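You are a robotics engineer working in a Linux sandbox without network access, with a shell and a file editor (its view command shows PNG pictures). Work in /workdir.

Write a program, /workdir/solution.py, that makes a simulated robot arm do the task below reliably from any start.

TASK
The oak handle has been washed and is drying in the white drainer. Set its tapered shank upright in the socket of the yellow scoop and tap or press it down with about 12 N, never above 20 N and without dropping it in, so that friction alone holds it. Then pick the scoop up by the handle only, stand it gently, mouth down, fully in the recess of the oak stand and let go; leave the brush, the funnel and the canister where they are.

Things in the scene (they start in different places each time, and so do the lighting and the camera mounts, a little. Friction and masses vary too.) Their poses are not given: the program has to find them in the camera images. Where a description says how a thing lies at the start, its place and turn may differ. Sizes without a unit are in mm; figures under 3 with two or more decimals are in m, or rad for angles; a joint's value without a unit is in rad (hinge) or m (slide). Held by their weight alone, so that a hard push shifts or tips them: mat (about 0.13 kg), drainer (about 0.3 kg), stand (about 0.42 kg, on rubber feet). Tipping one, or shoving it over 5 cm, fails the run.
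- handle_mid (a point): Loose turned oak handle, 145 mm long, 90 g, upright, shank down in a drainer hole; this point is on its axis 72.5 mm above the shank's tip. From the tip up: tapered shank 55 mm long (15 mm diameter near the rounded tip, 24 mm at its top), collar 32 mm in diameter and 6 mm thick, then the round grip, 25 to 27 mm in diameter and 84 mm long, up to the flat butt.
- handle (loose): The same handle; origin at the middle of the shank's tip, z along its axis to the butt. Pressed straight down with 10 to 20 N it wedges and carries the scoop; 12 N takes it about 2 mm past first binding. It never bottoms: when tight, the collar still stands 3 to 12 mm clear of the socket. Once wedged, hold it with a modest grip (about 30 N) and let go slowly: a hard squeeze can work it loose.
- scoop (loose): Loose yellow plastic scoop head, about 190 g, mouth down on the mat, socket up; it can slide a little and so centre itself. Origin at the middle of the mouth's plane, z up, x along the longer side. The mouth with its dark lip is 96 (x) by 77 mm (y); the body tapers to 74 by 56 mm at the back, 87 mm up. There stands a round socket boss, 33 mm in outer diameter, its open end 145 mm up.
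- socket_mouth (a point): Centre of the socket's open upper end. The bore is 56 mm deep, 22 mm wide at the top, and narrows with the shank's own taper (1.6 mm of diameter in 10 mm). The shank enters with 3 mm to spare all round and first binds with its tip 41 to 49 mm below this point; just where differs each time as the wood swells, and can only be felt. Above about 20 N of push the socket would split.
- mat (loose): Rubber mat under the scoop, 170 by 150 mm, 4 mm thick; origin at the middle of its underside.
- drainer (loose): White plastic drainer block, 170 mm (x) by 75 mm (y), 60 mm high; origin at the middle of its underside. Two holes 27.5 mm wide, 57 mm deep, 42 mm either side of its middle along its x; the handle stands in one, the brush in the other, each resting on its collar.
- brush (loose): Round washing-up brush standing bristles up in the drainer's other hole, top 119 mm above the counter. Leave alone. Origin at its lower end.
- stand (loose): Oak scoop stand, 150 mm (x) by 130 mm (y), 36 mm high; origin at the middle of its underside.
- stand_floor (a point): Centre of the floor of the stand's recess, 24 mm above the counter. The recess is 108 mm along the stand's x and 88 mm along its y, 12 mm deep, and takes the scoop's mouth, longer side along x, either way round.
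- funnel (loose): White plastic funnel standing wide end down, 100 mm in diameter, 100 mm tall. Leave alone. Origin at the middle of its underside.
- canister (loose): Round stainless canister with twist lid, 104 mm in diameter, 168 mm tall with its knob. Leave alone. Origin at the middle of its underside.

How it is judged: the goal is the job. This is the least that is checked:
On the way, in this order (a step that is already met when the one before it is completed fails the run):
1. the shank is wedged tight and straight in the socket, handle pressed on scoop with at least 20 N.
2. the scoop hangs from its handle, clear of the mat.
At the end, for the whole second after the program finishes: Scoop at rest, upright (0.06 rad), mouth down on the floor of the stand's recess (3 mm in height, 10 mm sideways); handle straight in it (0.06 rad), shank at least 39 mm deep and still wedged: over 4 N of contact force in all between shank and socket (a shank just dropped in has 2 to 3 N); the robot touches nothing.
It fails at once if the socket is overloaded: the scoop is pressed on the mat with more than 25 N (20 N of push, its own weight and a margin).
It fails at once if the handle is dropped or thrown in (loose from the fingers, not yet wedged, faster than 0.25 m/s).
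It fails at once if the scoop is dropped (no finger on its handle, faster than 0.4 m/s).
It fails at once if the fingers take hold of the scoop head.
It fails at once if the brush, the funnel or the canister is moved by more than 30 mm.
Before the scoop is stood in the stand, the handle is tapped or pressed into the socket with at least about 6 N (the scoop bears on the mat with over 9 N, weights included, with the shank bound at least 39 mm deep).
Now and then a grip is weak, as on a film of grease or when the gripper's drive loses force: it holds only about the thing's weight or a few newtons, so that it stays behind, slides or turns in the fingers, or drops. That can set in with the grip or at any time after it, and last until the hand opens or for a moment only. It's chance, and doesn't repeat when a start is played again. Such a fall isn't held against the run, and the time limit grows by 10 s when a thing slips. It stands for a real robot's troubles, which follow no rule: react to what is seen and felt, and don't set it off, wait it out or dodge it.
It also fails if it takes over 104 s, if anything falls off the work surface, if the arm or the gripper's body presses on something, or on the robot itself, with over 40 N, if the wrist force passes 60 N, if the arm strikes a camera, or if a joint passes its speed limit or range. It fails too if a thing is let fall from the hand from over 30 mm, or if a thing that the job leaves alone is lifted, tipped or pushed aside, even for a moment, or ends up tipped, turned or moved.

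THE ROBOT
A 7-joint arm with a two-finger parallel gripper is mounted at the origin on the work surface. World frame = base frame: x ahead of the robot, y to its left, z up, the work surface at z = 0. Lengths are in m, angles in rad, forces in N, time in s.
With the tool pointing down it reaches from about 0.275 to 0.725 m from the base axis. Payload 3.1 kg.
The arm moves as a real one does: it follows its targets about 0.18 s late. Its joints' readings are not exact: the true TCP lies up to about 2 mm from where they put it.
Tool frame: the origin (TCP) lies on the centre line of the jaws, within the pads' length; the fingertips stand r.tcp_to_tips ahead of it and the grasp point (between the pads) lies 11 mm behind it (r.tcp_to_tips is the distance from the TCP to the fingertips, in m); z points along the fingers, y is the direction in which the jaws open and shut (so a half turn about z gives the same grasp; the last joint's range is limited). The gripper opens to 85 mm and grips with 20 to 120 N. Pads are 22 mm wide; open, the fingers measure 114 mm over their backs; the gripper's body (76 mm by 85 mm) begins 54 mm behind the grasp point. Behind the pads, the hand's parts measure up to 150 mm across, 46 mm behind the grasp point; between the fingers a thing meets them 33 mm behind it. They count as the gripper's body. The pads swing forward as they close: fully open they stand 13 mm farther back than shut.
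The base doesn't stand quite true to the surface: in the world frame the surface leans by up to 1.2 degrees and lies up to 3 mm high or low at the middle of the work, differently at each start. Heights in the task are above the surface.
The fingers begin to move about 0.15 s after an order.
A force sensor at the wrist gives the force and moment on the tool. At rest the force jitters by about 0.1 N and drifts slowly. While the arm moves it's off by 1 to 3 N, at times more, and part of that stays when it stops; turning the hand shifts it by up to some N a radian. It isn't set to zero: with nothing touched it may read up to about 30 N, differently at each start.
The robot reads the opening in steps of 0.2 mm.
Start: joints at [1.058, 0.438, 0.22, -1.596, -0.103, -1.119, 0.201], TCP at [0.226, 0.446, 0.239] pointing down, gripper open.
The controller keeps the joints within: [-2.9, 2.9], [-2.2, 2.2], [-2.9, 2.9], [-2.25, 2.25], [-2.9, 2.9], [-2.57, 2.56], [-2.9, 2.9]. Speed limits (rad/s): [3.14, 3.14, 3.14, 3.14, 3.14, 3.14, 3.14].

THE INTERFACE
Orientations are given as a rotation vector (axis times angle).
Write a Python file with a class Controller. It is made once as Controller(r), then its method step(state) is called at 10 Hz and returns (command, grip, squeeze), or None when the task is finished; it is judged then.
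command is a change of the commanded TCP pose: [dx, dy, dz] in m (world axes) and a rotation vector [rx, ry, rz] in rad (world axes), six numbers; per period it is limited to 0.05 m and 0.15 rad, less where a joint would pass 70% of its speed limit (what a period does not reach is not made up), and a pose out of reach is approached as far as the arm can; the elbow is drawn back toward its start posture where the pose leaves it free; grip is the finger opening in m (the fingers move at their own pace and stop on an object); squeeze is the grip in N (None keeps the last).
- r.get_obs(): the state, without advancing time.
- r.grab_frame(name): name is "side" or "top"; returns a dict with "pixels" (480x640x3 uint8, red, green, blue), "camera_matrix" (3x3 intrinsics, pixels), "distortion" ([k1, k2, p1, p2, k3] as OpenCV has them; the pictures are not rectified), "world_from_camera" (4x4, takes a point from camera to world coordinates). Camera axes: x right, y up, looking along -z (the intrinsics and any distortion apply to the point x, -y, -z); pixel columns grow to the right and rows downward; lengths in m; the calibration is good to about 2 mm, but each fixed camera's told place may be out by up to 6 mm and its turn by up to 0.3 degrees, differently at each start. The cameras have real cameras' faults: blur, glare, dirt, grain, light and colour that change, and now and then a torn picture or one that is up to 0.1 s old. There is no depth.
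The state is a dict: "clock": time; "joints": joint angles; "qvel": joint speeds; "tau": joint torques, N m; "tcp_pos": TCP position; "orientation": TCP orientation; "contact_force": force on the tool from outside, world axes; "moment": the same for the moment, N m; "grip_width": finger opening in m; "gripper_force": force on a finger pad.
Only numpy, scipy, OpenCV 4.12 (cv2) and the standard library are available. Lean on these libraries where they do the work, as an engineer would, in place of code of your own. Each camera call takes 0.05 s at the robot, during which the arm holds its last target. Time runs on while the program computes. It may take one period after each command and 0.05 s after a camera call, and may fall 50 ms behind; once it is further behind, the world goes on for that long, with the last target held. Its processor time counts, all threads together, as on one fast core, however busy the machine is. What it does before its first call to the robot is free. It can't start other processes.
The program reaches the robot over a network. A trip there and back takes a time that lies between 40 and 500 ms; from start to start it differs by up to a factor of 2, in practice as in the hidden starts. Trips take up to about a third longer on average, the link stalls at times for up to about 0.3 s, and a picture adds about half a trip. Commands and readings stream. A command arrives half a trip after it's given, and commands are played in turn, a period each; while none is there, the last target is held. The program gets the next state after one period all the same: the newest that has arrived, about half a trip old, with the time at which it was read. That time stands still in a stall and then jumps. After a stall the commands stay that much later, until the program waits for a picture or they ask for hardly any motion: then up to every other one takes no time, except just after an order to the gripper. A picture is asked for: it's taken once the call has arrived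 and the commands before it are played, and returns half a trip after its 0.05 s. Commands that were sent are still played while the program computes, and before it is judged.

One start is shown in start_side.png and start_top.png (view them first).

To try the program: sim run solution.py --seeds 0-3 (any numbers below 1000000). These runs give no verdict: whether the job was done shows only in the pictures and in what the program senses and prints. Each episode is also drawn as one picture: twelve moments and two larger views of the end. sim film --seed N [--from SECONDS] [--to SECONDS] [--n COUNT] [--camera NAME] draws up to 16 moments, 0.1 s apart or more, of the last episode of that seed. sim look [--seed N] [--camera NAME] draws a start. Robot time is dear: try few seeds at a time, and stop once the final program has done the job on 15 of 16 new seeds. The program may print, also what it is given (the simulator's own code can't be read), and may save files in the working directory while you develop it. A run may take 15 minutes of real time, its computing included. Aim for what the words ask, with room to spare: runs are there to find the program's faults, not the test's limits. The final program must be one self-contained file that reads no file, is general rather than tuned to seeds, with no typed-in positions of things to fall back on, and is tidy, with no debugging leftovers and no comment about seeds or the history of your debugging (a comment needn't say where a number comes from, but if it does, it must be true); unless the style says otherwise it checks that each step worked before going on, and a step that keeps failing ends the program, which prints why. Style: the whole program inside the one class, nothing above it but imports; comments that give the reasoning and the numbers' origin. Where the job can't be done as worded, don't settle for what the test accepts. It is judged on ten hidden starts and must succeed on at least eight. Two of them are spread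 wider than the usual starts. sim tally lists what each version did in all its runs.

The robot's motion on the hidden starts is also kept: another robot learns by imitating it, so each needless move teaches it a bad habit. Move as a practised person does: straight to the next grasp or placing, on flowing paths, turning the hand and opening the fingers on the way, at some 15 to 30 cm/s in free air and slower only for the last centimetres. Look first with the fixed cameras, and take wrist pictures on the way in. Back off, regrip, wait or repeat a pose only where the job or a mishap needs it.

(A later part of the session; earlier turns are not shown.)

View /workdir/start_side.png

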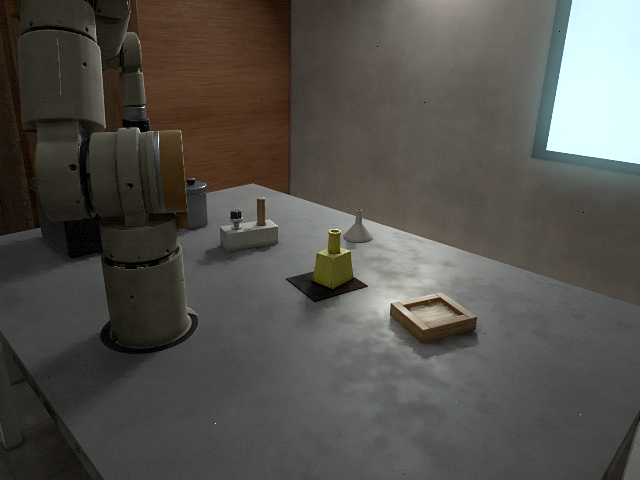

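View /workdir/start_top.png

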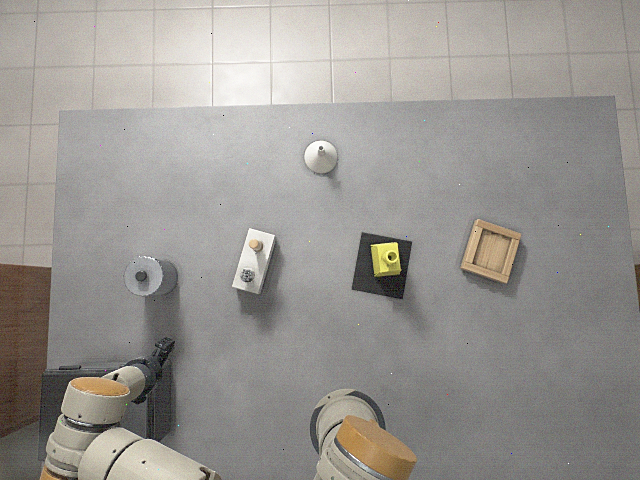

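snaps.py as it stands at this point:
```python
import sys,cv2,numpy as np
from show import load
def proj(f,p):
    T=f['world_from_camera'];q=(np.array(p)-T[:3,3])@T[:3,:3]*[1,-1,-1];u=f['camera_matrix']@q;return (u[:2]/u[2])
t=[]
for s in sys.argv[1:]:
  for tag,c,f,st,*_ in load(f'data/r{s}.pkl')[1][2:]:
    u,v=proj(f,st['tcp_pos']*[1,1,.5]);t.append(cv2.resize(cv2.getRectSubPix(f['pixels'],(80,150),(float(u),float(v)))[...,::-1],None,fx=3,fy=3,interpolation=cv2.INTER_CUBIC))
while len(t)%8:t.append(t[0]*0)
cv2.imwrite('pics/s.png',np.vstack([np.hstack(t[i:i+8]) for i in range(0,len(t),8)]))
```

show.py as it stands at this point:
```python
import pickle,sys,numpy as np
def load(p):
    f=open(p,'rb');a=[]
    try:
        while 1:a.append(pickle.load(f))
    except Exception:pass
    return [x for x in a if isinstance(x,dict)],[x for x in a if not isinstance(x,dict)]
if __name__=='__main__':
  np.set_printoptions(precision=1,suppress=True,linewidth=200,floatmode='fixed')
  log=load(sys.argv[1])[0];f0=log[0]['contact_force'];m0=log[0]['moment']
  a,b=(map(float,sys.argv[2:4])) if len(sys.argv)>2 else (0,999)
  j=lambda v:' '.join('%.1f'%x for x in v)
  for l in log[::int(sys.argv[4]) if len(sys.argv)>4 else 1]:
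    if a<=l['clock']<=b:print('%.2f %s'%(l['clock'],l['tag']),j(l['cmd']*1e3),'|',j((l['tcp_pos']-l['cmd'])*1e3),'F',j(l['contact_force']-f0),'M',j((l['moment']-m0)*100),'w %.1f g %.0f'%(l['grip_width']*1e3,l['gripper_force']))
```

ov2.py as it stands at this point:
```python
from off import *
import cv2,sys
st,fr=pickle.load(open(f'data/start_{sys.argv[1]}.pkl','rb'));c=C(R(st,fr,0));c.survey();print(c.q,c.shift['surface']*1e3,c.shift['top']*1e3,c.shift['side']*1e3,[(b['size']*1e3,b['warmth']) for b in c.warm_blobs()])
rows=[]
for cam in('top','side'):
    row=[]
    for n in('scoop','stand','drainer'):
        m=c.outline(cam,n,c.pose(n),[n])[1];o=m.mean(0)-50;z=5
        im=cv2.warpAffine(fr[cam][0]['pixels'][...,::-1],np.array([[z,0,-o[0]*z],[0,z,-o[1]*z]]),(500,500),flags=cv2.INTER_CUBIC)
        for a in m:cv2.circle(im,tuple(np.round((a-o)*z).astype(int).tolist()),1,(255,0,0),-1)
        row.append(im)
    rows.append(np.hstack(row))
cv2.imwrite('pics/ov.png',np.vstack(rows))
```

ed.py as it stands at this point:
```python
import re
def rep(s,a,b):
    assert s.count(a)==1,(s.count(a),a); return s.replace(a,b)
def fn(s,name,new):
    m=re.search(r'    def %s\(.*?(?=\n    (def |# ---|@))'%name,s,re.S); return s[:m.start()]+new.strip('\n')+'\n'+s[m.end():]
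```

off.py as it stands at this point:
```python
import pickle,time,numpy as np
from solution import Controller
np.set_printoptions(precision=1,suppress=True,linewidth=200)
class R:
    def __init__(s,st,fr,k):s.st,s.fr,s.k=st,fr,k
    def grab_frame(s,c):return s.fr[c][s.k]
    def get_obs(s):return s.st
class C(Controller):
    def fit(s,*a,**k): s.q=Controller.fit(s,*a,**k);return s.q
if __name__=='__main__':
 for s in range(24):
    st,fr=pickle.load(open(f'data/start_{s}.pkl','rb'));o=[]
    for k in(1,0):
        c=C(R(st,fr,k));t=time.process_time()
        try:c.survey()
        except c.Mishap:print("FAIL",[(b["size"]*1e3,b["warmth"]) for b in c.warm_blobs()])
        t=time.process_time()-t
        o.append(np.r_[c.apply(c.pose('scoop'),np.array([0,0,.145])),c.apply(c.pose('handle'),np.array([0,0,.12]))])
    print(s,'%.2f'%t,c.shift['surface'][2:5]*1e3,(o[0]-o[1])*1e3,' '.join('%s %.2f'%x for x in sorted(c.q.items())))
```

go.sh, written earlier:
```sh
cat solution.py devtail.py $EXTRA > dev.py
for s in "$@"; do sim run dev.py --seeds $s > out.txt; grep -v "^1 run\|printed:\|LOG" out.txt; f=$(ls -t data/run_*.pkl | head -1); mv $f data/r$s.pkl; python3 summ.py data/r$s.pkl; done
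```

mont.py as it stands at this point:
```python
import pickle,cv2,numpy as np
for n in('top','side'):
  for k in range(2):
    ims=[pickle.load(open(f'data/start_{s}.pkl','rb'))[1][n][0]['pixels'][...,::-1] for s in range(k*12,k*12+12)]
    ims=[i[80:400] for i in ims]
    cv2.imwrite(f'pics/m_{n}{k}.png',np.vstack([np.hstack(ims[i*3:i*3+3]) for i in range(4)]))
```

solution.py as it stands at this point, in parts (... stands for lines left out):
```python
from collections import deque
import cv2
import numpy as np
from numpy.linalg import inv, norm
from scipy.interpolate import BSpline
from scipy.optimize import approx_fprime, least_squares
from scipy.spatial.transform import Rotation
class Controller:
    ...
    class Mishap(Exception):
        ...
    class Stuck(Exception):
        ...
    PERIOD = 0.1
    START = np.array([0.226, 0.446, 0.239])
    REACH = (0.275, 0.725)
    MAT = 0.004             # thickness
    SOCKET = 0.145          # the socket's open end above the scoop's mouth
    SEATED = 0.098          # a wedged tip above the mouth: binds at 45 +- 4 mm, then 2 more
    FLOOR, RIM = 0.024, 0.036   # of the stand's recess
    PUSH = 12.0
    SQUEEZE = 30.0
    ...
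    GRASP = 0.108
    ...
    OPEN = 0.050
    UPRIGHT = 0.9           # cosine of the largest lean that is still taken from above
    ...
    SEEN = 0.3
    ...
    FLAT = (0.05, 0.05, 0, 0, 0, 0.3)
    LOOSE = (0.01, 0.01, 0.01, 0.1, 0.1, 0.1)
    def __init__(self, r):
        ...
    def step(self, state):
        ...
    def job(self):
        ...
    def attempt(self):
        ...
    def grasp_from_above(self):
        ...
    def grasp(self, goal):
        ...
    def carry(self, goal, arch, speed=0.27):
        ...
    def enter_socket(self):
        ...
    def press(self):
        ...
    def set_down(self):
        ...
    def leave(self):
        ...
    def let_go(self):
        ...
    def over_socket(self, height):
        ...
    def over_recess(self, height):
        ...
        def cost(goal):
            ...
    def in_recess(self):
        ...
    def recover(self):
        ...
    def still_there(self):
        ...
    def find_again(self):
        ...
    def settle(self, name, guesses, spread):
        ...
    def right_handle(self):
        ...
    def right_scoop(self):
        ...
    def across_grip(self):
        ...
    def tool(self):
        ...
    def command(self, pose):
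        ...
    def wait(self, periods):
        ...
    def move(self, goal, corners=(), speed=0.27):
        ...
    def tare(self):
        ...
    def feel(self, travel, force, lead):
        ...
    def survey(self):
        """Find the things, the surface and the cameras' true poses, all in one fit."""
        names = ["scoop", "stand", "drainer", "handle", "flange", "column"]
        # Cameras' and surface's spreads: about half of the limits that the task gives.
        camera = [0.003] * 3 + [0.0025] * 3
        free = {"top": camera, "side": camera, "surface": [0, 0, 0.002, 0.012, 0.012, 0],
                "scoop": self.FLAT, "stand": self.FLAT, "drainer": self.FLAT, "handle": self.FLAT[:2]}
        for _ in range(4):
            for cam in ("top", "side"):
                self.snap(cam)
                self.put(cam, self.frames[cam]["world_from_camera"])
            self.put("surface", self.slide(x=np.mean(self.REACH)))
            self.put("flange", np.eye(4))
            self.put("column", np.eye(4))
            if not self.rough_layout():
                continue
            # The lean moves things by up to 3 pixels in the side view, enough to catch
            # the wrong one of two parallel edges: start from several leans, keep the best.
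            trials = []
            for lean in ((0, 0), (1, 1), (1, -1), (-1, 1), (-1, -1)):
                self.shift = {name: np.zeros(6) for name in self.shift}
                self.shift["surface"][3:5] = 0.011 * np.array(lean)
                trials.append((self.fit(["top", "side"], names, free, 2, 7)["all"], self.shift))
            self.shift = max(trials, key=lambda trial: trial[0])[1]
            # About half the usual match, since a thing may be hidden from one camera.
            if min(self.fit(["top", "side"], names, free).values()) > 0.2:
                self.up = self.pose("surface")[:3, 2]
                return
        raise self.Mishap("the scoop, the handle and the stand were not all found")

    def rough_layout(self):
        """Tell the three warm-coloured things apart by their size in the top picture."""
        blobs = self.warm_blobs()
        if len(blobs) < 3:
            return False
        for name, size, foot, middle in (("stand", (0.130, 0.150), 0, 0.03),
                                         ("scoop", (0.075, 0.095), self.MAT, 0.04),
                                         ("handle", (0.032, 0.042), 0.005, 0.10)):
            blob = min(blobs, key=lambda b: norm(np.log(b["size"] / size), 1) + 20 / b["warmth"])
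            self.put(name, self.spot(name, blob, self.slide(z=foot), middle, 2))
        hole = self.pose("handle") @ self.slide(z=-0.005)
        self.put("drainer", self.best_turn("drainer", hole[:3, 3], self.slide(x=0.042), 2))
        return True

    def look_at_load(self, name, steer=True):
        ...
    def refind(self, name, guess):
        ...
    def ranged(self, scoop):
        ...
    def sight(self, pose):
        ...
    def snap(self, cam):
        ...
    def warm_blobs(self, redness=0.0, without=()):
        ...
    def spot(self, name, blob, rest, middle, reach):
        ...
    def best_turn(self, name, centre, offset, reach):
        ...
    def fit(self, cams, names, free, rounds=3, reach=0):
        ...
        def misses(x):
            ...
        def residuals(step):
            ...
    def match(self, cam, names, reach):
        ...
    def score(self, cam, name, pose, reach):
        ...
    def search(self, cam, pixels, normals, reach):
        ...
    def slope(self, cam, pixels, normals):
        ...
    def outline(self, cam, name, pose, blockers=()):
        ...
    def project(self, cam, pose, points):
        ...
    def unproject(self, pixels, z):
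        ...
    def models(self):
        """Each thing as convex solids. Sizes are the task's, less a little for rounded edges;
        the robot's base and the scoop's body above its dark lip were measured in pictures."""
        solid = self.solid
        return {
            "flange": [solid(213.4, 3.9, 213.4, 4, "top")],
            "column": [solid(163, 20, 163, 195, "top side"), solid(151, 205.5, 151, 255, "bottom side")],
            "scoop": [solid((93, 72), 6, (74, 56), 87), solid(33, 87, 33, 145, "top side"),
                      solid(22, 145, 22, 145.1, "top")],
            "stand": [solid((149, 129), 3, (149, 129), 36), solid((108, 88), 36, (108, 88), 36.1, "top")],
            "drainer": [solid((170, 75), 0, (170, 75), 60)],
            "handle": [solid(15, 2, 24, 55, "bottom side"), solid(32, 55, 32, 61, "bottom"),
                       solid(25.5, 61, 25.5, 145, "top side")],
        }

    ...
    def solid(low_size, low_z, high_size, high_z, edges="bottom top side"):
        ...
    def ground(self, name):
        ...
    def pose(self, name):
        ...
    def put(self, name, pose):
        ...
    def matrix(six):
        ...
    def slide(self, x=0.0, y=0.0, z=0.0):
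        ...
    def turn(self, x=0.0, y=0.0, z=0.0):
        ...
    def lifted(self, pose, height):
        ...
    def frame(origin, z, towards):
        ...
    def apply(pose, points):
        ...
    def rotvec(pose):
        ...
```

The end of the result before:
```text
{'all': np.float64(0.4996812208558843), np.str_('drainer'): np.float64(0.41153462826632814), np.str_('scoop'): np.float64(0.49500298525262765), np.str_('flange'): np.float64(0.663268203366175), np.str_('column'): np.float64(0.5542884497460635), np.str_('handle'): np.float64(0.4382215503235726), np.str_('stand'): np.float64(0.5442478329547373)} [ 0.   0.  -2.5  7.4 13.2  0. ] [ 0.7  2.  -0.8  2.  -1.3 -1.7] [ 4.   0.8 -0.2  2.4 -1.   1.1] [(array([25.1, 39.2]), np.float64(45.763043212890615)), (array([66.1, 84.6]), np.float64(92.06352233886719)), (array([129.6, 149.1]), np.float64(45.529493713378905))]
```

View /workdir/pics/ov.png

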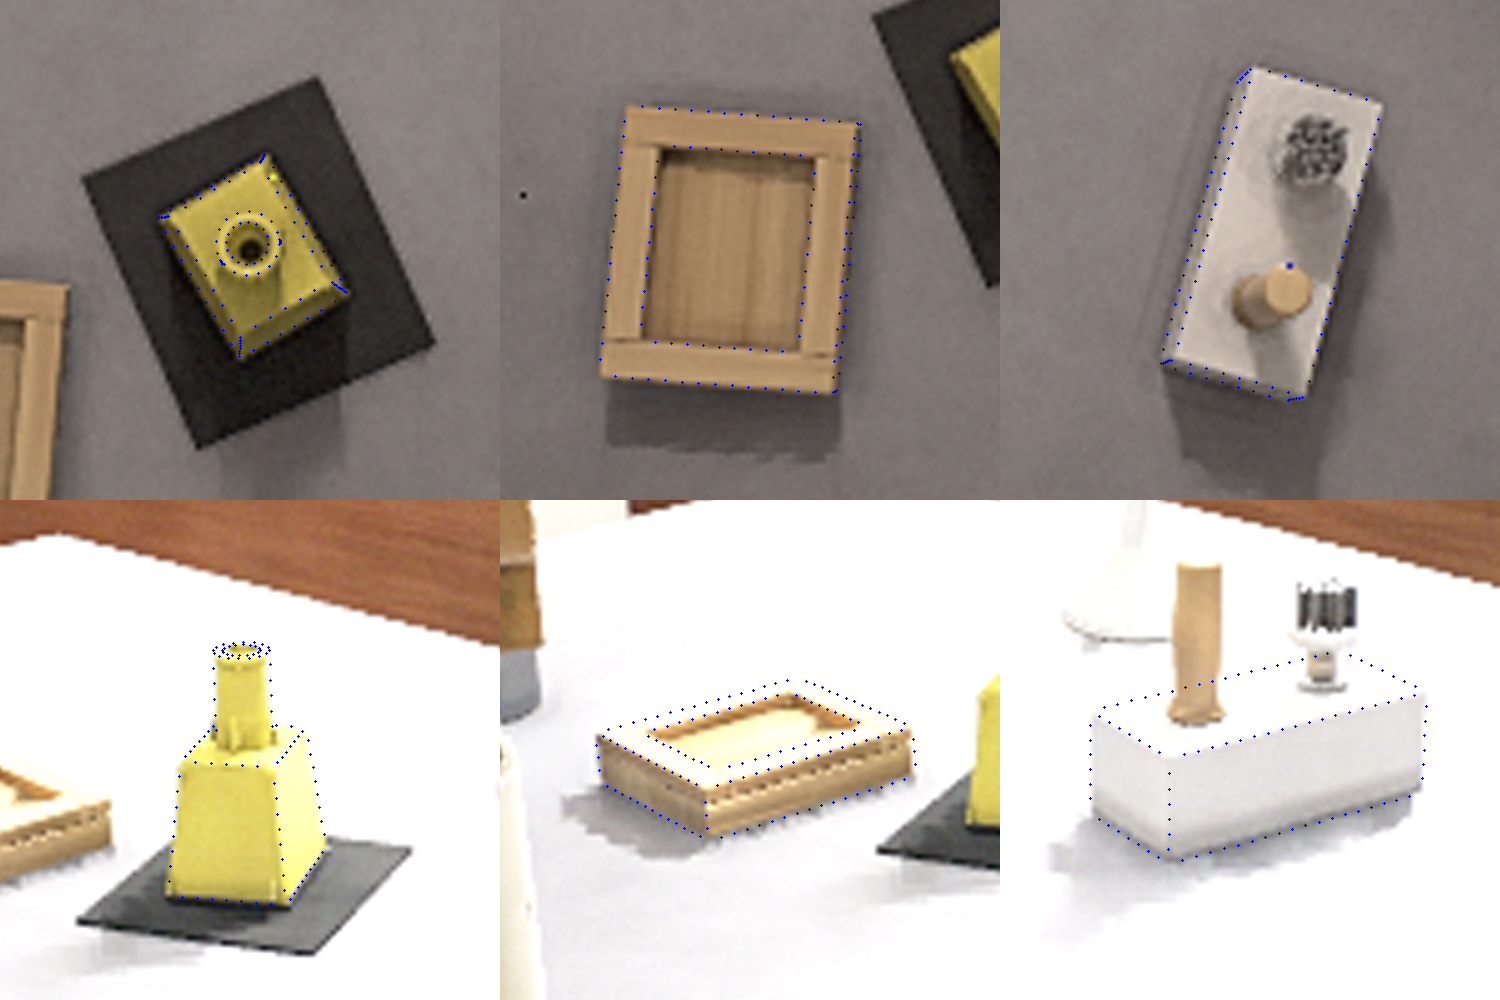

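```bash
cd /workdir; cat > i.py <<'E'
Dev = Controller
class Controller(Dev):
    def recover(s):
        yield from s.find_again(); print((inv(s.pose('stand'))@s.pose('scoop')).round(4)); raise s.Stuck('test ends')
E
EXTRA=i.py bash go.sh 104; python3 snaps.py 104; python3 show.py data/r104.pkl 18.5 21 | cut -c1-130
```

View /workdir/pics/s.png

```text
seed 104: ran (26.17 s, 2.4 s of it while the program computed)
  peaks (forces smoothed over 0.04 s; joint_speed as a share of its limit): {'wrist_N': 13.4, 'joint_speed': 0.23}
      survey all 0.41 column 0.50 drainer 0.38 flange 0.65 handle 0.36 scoop 0.36 stand 0.44
      load handle [0.49] [ 0.1 -0.1  3. ] [-0.  0.]
      load handle [0.43] [ 0. -0.  0.] [-0. -0.]
    At 15.0 s the shank jammed short of its seat; trying again.
      settle stand [0.45] [[-0.0, -0.0, 1.0], [-0.103, 0.259, 0.0]]
      settle scoop [0.22, 0.26, 0.24, 0.25] [[0.8, 0.594, -0.077], [-0.334, 0.458, 0.065]]
    At 19.0 s the scoop cannot be found; trying again.
      settle stand [0.45] [[-0.0, -0.0, 1.0], [-0.103, 0.259, 0.0]]
      settle scoop [0.26, 0.22, 0.24, 0.23] [[0.795, 0.59, -0.138], [-0.335, 0.457, 0.065]]
    At 21.2 s the scoop cannot be found; trying again.
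      settle stand [0.45] [[-0.0, -0.0, 1.0], [-0.103, 0.259, 0.0]]
      settle scoop [0.26, 0.25, 0.25, 0.25] [[0.791, 0.604, -0.101], [-0.335, 0.458, 0.064]]
    Giving up: the scoop cannot be found.
seed 104 drawn, picture: /workdir/pics/film_63_104.png
    grasp_from_above@0.0 2N, carry_to_socket@5.7 2N, enter_socket@8.3 1N, press@12.8 13N, recover@15.0 13N
19.68 recover/find_again/carry_to_socket/move 226.1 446.1 370.5 | -0.2 -0.1 -11.2 F -0.0 -0.0 -3.1 M 1.0 -1.0 0.4 w 25.3 g 31
19.74 recover/find_again/carry_to_socket/move 226.2 446.2 383.6 | -0.3 -0.2 -24.3 F 0.0 -0.1 -3.0 M 1.0 0.1 -0.4 w 25.3 g 31
19.86 recover/find_again/carry_to_socket/move 226.2 446.2 382.1 | -0.2 -0.0 -22.7 F 0.1 -0.4 -3.2 M -3.7 1.3 -1.0 w 25.3 g 31
19.98 recover/find_again/carry_to_socket/move 226.1 446.1 372.4 | 0.2 1.8 -10.2 F 0.3 0.7 -3.8 M 18.2 -5.1 0.5 w 25.3 g 31
20.07 recover/find_again/carry_to_socket/move 226.0 446.0 365.3 | 0.1 0.9 1.1 F 0.0 -0.2 -3.7 M -4.4 1.3 1.7 w 25.3 g 31
20.17 recover/find_again/carry_to_socket/move 226.0 446.0 360.9 | 0.5 0.8 13.2 F -0.1 -0.3 -2.7 M -6.4 1.6 -1.3 w 25.3 g 31
20.27 recover/find_again/carry_to_socket/move 226.0 446.0 359.0 | 0.6 2.0 19.9 F 0.2 0.6 -4.2 M -1.9 -14.7 0.1 w 25.3 g 31
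20.38 recover/find_again/carry_to_socket/wait 226.0 446.0 359.0 | 0.5 0.8 19.0 F 0.3 0.1 -2.1 M -5.3 2.0 1.4 w 25.3 g 31
20.48 recover/find_again/carry_to_socket/wait 226.0 446.0 359.0 | 0.3 0.6 13.7 F 0.4 0.3 -2.9 M 8.8 -1.9 -0.5 w 25.3 g 31
20.58 recover/find_again/carry_to_socket/wait 226.0 446.0 359.0 | -0.3 -0.3 7.1 F -0.1 -0.0 -3.3 M -0.5 1.9 -1.1 w 25.3 g 31
20.68 recover/find_again/carry_to_socket/move 226.0 446.0 362.1 | -0.3 -0.3 0.2 F -0.3 -0.3 -3.2 M 1.3 -1.1 -0.8 w 25.3 g 31
```

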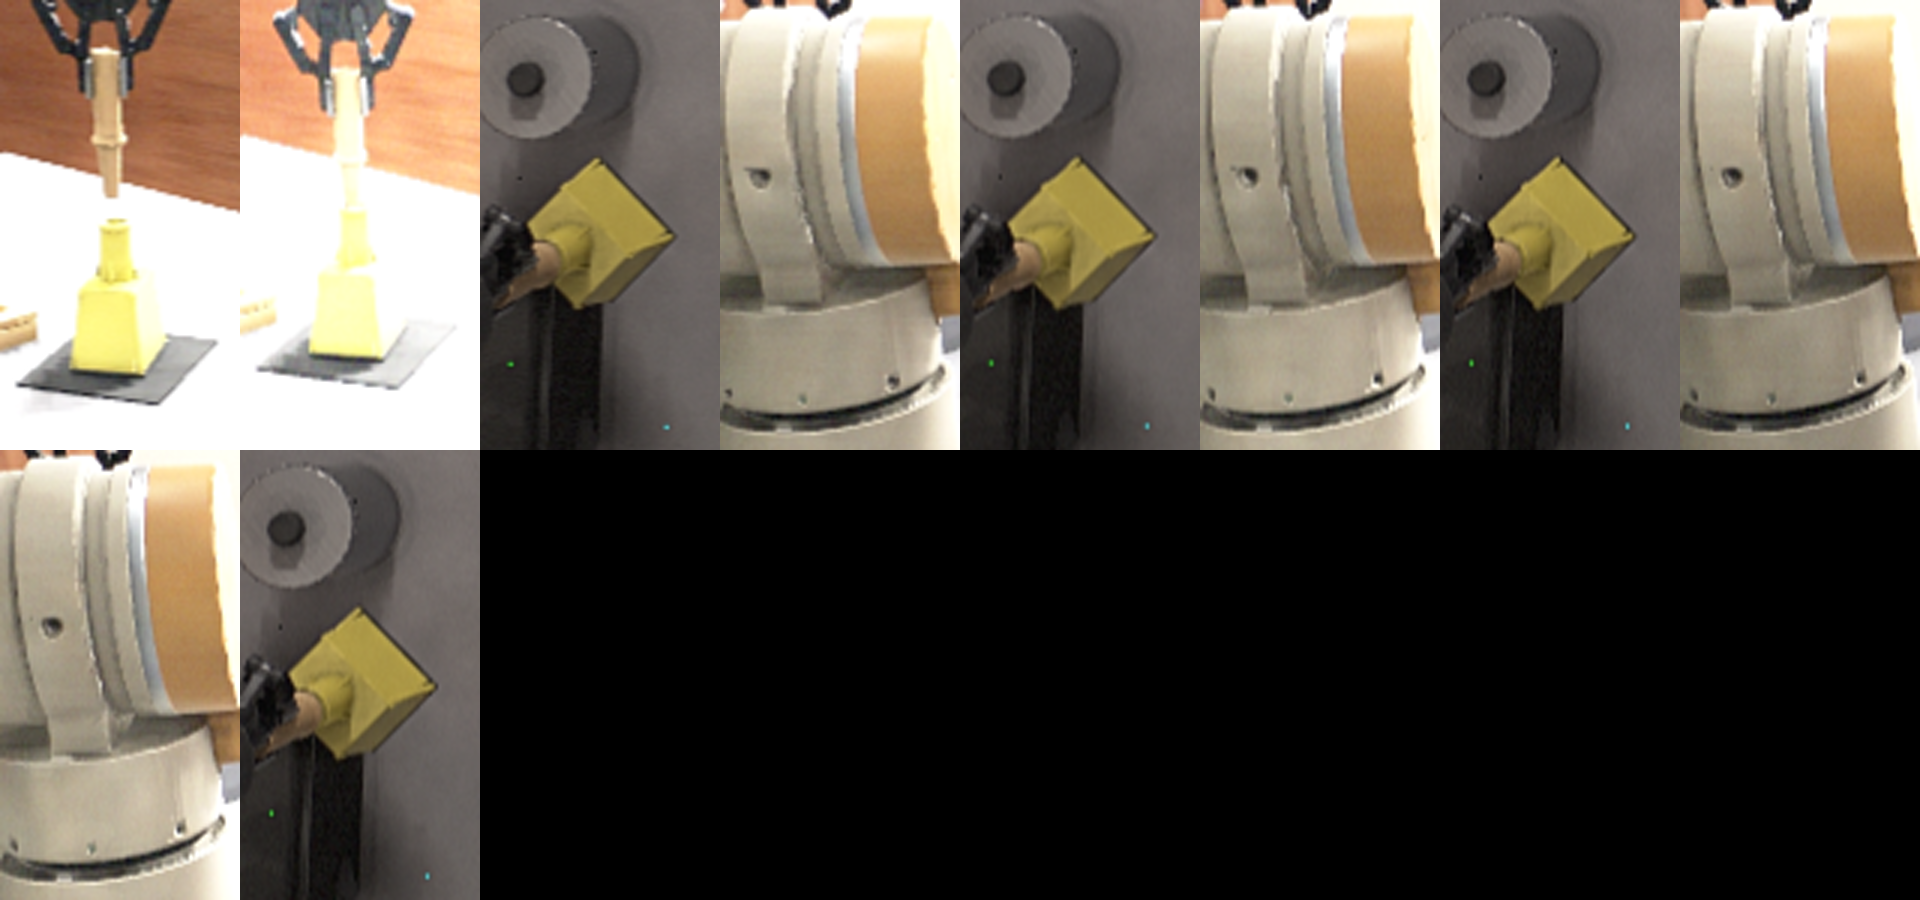

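```bash
cd /workdir; python3 - <<'E'
from show import load
import pickle
L,P=load('data/r104.pkl');pickle.dump((L[0],{p[1]:[p[2]] for p in P[:2]}),open('data/start_1040.pkl','wb'))
E
python3 ov2.py 1040;  python3 show.py data/r104.pkl 11.5 15 3| cut -c1-130
```

View /workdir/pics/ov.png

```text
{'all': np.float64(0.4147832386165698), np.str_('stand'): np.float64(0.43766732713625656), np.str_('scoop'): np.float64(0.3622799039642652), np.str_('column'): np.float64(0.5030165253701723), np.str_('drainer'): np.float64(0.38391184643724424), np.str_('flange'): np.float64(0.6516776230587658), np.str_('handle'): np.float64(0.3605023146670988)} [ 0.   0.  -6.2 -7.   7.1  0. ] [-0.4  0.7 -2.5  2.1 -1.6 -0.3] [ 2.7 -1.7 -1.3  4.9 -1.6  0.9] [(array([25.1, 39.2]), np.float64(45.763043212890615)), (array([66. , 84.5]), np.float64(92.06352233886719)), (array([129.4, 148.8]), np.float64(45.529493713378905))]
11.54 enter_socket/feel 487.6 85.2 244.9 | -0.1 0.0 2.0 F 0.0 -0.6 -0.7 M -20.3 3.1 1.9 w 25.3 g 31
12.19 enter_socket/move 487.5 85.1 232.0 | -0.0 0.1 13.1 F 0.1 -0.5 -0.7 M -20.2 2.5 2.2 w 25.3 g 31
12.52 enter_socket/move 487.4 85.0 217.4 | 0.0 0.5 21.6 F -0.1 -0.8 -0.4 M -23.2 5.1 4.6 w 25.3 g 31
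12.81 press/press/feel 487.4 85.0 211.4 | -0.6 1.0 13.8 F -0.3 -0.5 -0.4 M -30.8 15.3 3.8 w 25.3 g 31
13.11 press/press/feel 487.4 85.0 211.1 | -0.5 -0.3 2.4 F -0.7 -2.6 3.0 M -73.2 28.0 3.0 w 25.3 g 31
13.42 press/press/feel 487.4 85.0 210.8 | 0.0 -0.6 1.5 F -1.5 -3.4 7.3 M -90.9 58.7 2.0 w 25.3 g 32
13.72 press/press/feel 487.4 85.0 210.6 | 0.1 -0.7 1.4 F -1.9 -3.2 7.3 M -87.7 63.1 3.3 w 25.3 g 32
14.00 press/press/feel 487.4 85.0 210.4 | 0.1 -0.8 1.5 F -2.0 -3.4 8.7 M -86.7 72.7 3.9 w 25.3 g 32
14.32 press/press/feel 487.4 85.0 210.2 | 0.1 -1.0 1.6 F -2.3 -3.4 10.4 M -88.8 80.1 2.8 w 25.3 g 32
14.61 press/press/feel 487.4 85.0 210.0 | 0.2 -1.0 1.6 F -2.3 -3.6 10.6 M -87.8 83.0 2.4 w 25.3 g 32
14.92 press/press/feel 487.4 85.0 211.5 | 0.2 -1.2 0.0 F -2.6 -3.7 12.1 M -88.6 92.2 1.4 w 25.3 g 32
```

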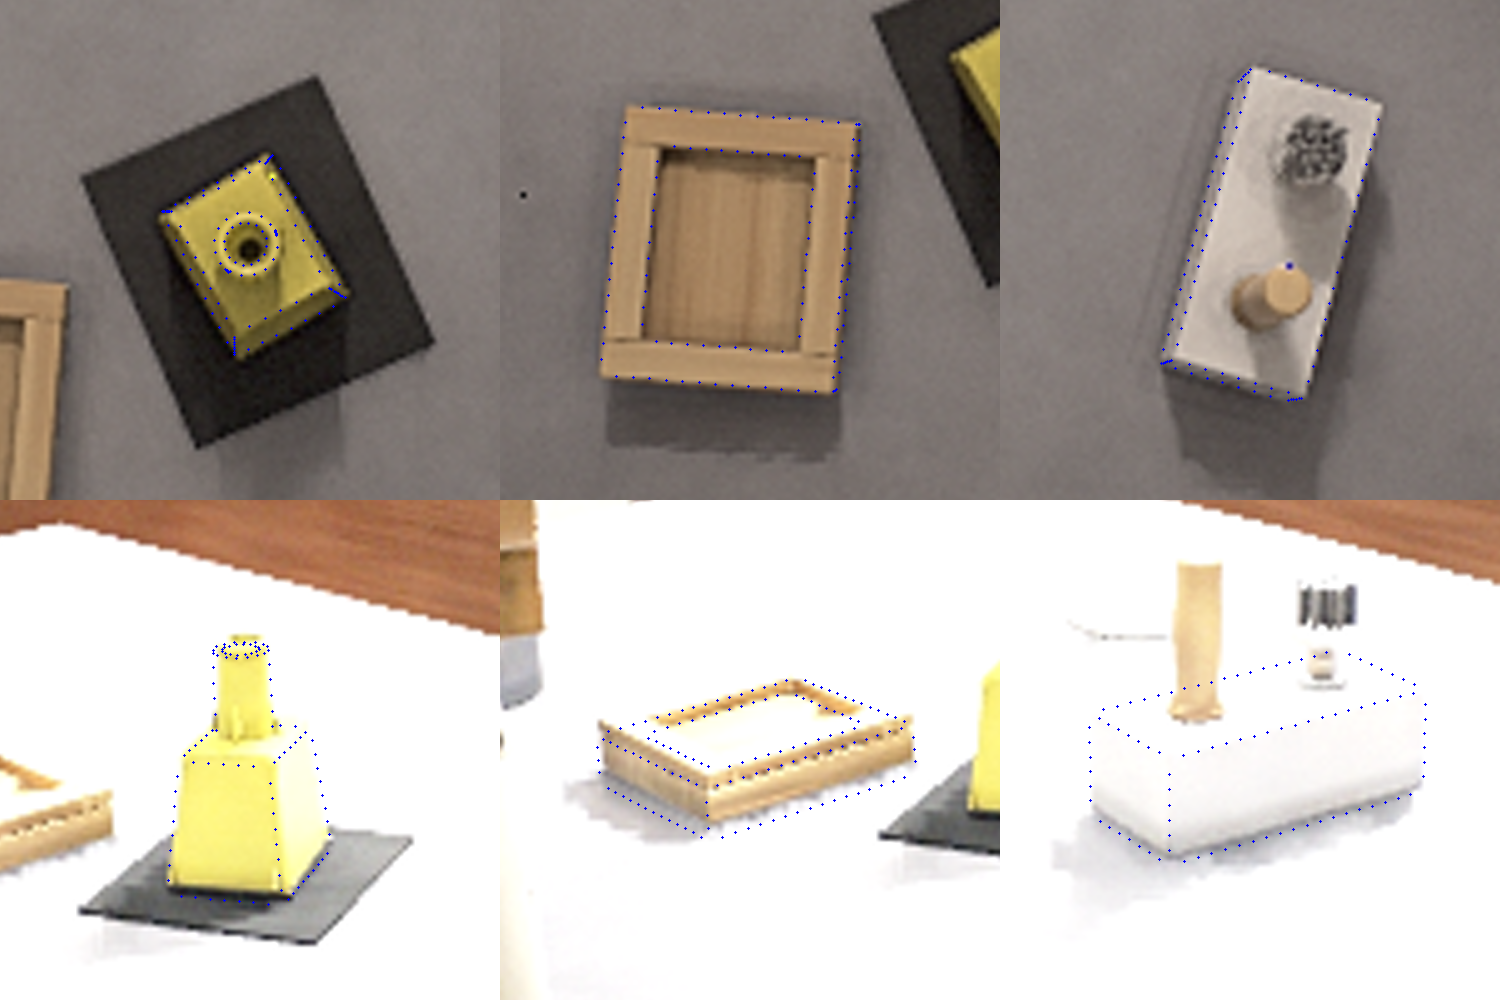

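```bash
cd /workdir; cp solution.py v0.py; python3 - <<'E'
from ed import *
s=open('solution.py').read()
s=rep(s,'names = ["scoop", "stand", "drainer", "handle", "flange"','names = ["scoop", "mat", "stand", "drainer", "handle", "flange"')
s=rep(s,'"scoop": self.FLAT, "stand": self.FLAT, "drainer": self.FLAT, "handle": self.FLAT[:2]}','"handle": self.FLAT[:2], **dict.fromkeys(names[:4], self.FLAT)}')
s=rep(s,'''        hole = self.pose("handle")''','''        # The black mat keeps its edges even when glare turns all pale things white.
        under = self.pose("scoop") @ self.slide(z=-self.MAT)
        self.put("mat", self.best_turn("mat", under[:3, 3], np.eye(4), 12))
        hole = self.pose("handle")''')
s=rep(s,'''            "drainer": [solid''','''            "mat": [{**solid((170, 150), 0, (170, 150), 4, "bottom top"), "sharp": False}],
            "drainer": [solid''')
open('v1.py','w').write(s)
s=rep(s,'''"stand": [solid((149, 129), 3, (149, 129), 36), solid((108''','''"stand": [solid((149, 129), 3, (149, 129), 24), solid((149, 129), 24, (149, 129), 36, "top side"),
                      solid((108''')
open('v2.py','w').write(s)
E
cat > stress.py <<'E'
import sys,pickle,importlib,time,numpy as np,cv2
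from multiprocessing import Pool
from off import R
np.set_printoptions(precision=1,suppress=True,linewidth=200)
def one(a):
    m,s=a;C=importlib.import_module(m).Controller
    class D(C):
        def fit(s,*a,**k): s.q=C.fit(s,*a,**k);return s.q
    st,fr=pickle.load(open(f'data/start_{s}.pkl','rb'));o=[];Q=[]
    for lvl in(0,260,310):
        f={k:[dict(v[0])] for k,v in fr.items()}
        if s==104 and lvl==310:f=pickle.load(open('data/start_1040.pkl','rb'))[1]
        elif lvl:
            p=f['side'][0]['pixels'].astype(np.float32);g=lvl/np.median(p[230:300,220:400].reshape(-1,3),0);f['side'][0]['pixels']=np.clip(p*g,0,255).astype(np.uint8)
        c=D(R(st,f,0));t=time.process_time()
        try:c.survey()
        except c.Mishap:print('fail',s,lvl)
        Q.append([c.q['all'],c.q.get('mat',1),time.process_time()-t,np.abs((c.pose('mat')-c.pose('scoop'))[:2,3]).max() if 'mat' in c.q else 0])
        o.append(np.r_[c.apply(c.pose('scoop'),np.array([0,0,.145])),c.apply(c.pose('handle'),np.array([0,0,.12])),c.pose('stand')[:3,3]]*1e3)
    return np.array(o),Q
S=[*range(24),104]
with Pool(4) as P:
  ref=None
  for m in sys.argv[1:]:
    r=P.map(one,[(m,s) for s in S]);o=np.array([x[0] for x in r]);Q=np.array([x[1] for x in r])
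    if ref is None:ref=o[:,:1]
    e=np.abs(o-ref).max(2);print(m,'minq',Q.min((0,1))*100,'max',Q.max((0,1))*100);print(e.T)
E
OMP_NUM_THREADS=1 python3 stress.py v0 v1 v2
```

```text
v0 minq [ 41.5 100.   67.1   0. ] max [ 60.7 100.   88.5   0. ]
[[0.  0.  0.  0.  0.  0.  0.  0.  0.  0.  0.  0.  0.  0.  0.  0.  0.  0.  0.  0.  0.  0.  0.  0.  0. ]
 [0.7 0.5 0.7 0.7 0.8 0.5 0.4 0.5 0.4 0.4 0.4 0.2 0.9 0.8 0.5 0.3 0.8 0.3 0.5 1.  1.1 0.7 0.2 0.4 0.1]
 [0.8 1.  1.5 1.2 1.1 0.6 0.5 0.9 1.1 1.7 0.5 0.8 0.6 1.1 2.4 0.5 4.4 0.5 1.8 0.7 1.2 0.7 0.3 0.7 8. ]]
v1 minq [47.9 66.3 98.3  0.3] max [ 63.   81.6 135.6   2. ]
[[0.3 0.5 0.3 1.7 0.4 2.5 0.3 0.8 0.3 1.  0.4 0.7 0.8 2.6 0.3 4.  2.3 0.5 0.4 0.5 2.4 1.2 0.5 1.5 0.9]
 [0.7 0.8 1.2 1.2 1.  2.4 0.5 0.8 0.7 1.  0.7 0.7 0.5 2.2 0.6 3.6 3.1 0.4 0.6 0.6 3.1 1.8 0.3 1.8 0.6]
 [0.8 1.  1.6 1.2 1.3 2.4 0.6 0.7 1.3 1.4 0.9 1.3 0.5 2.3 2.3 4.2 3.9 0.6 2.4 0.4 2.4 1.8 0.3 1.8 0.4]]
v2 minq [ 47.4  66.6 104.7   0.3] max [ 61.6  81.7 136.9   2. ]
[[0.5 0.5 0.7 1.7 0.4 2.8 0.5 0.9 0.4 1.1 0.4 0.6 0.8 2.7 0.4 4.  2.3 0.7 0.5 0.6 2.4 1.2 0.5 1.4 0.7]
 [1.1 0.9 1.2 1.1 1.  2.7 0.8 0.9 0.7 1.  0.6 0.7 0.6 2.4 0.6 3.5 2.8 0.7 0.6 0.6 3.2 2.  0.3 1.7 0.7]
 [1.1 1.  1.7 1.2 1.3 2.6 0.9 0.8 1.3 1.3 0.8 1.2 0.7 2.4 2.  4.6 3.8 0.7 2.3 0.6 3.4 1.9 0.3 1.7 0.5]]
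```

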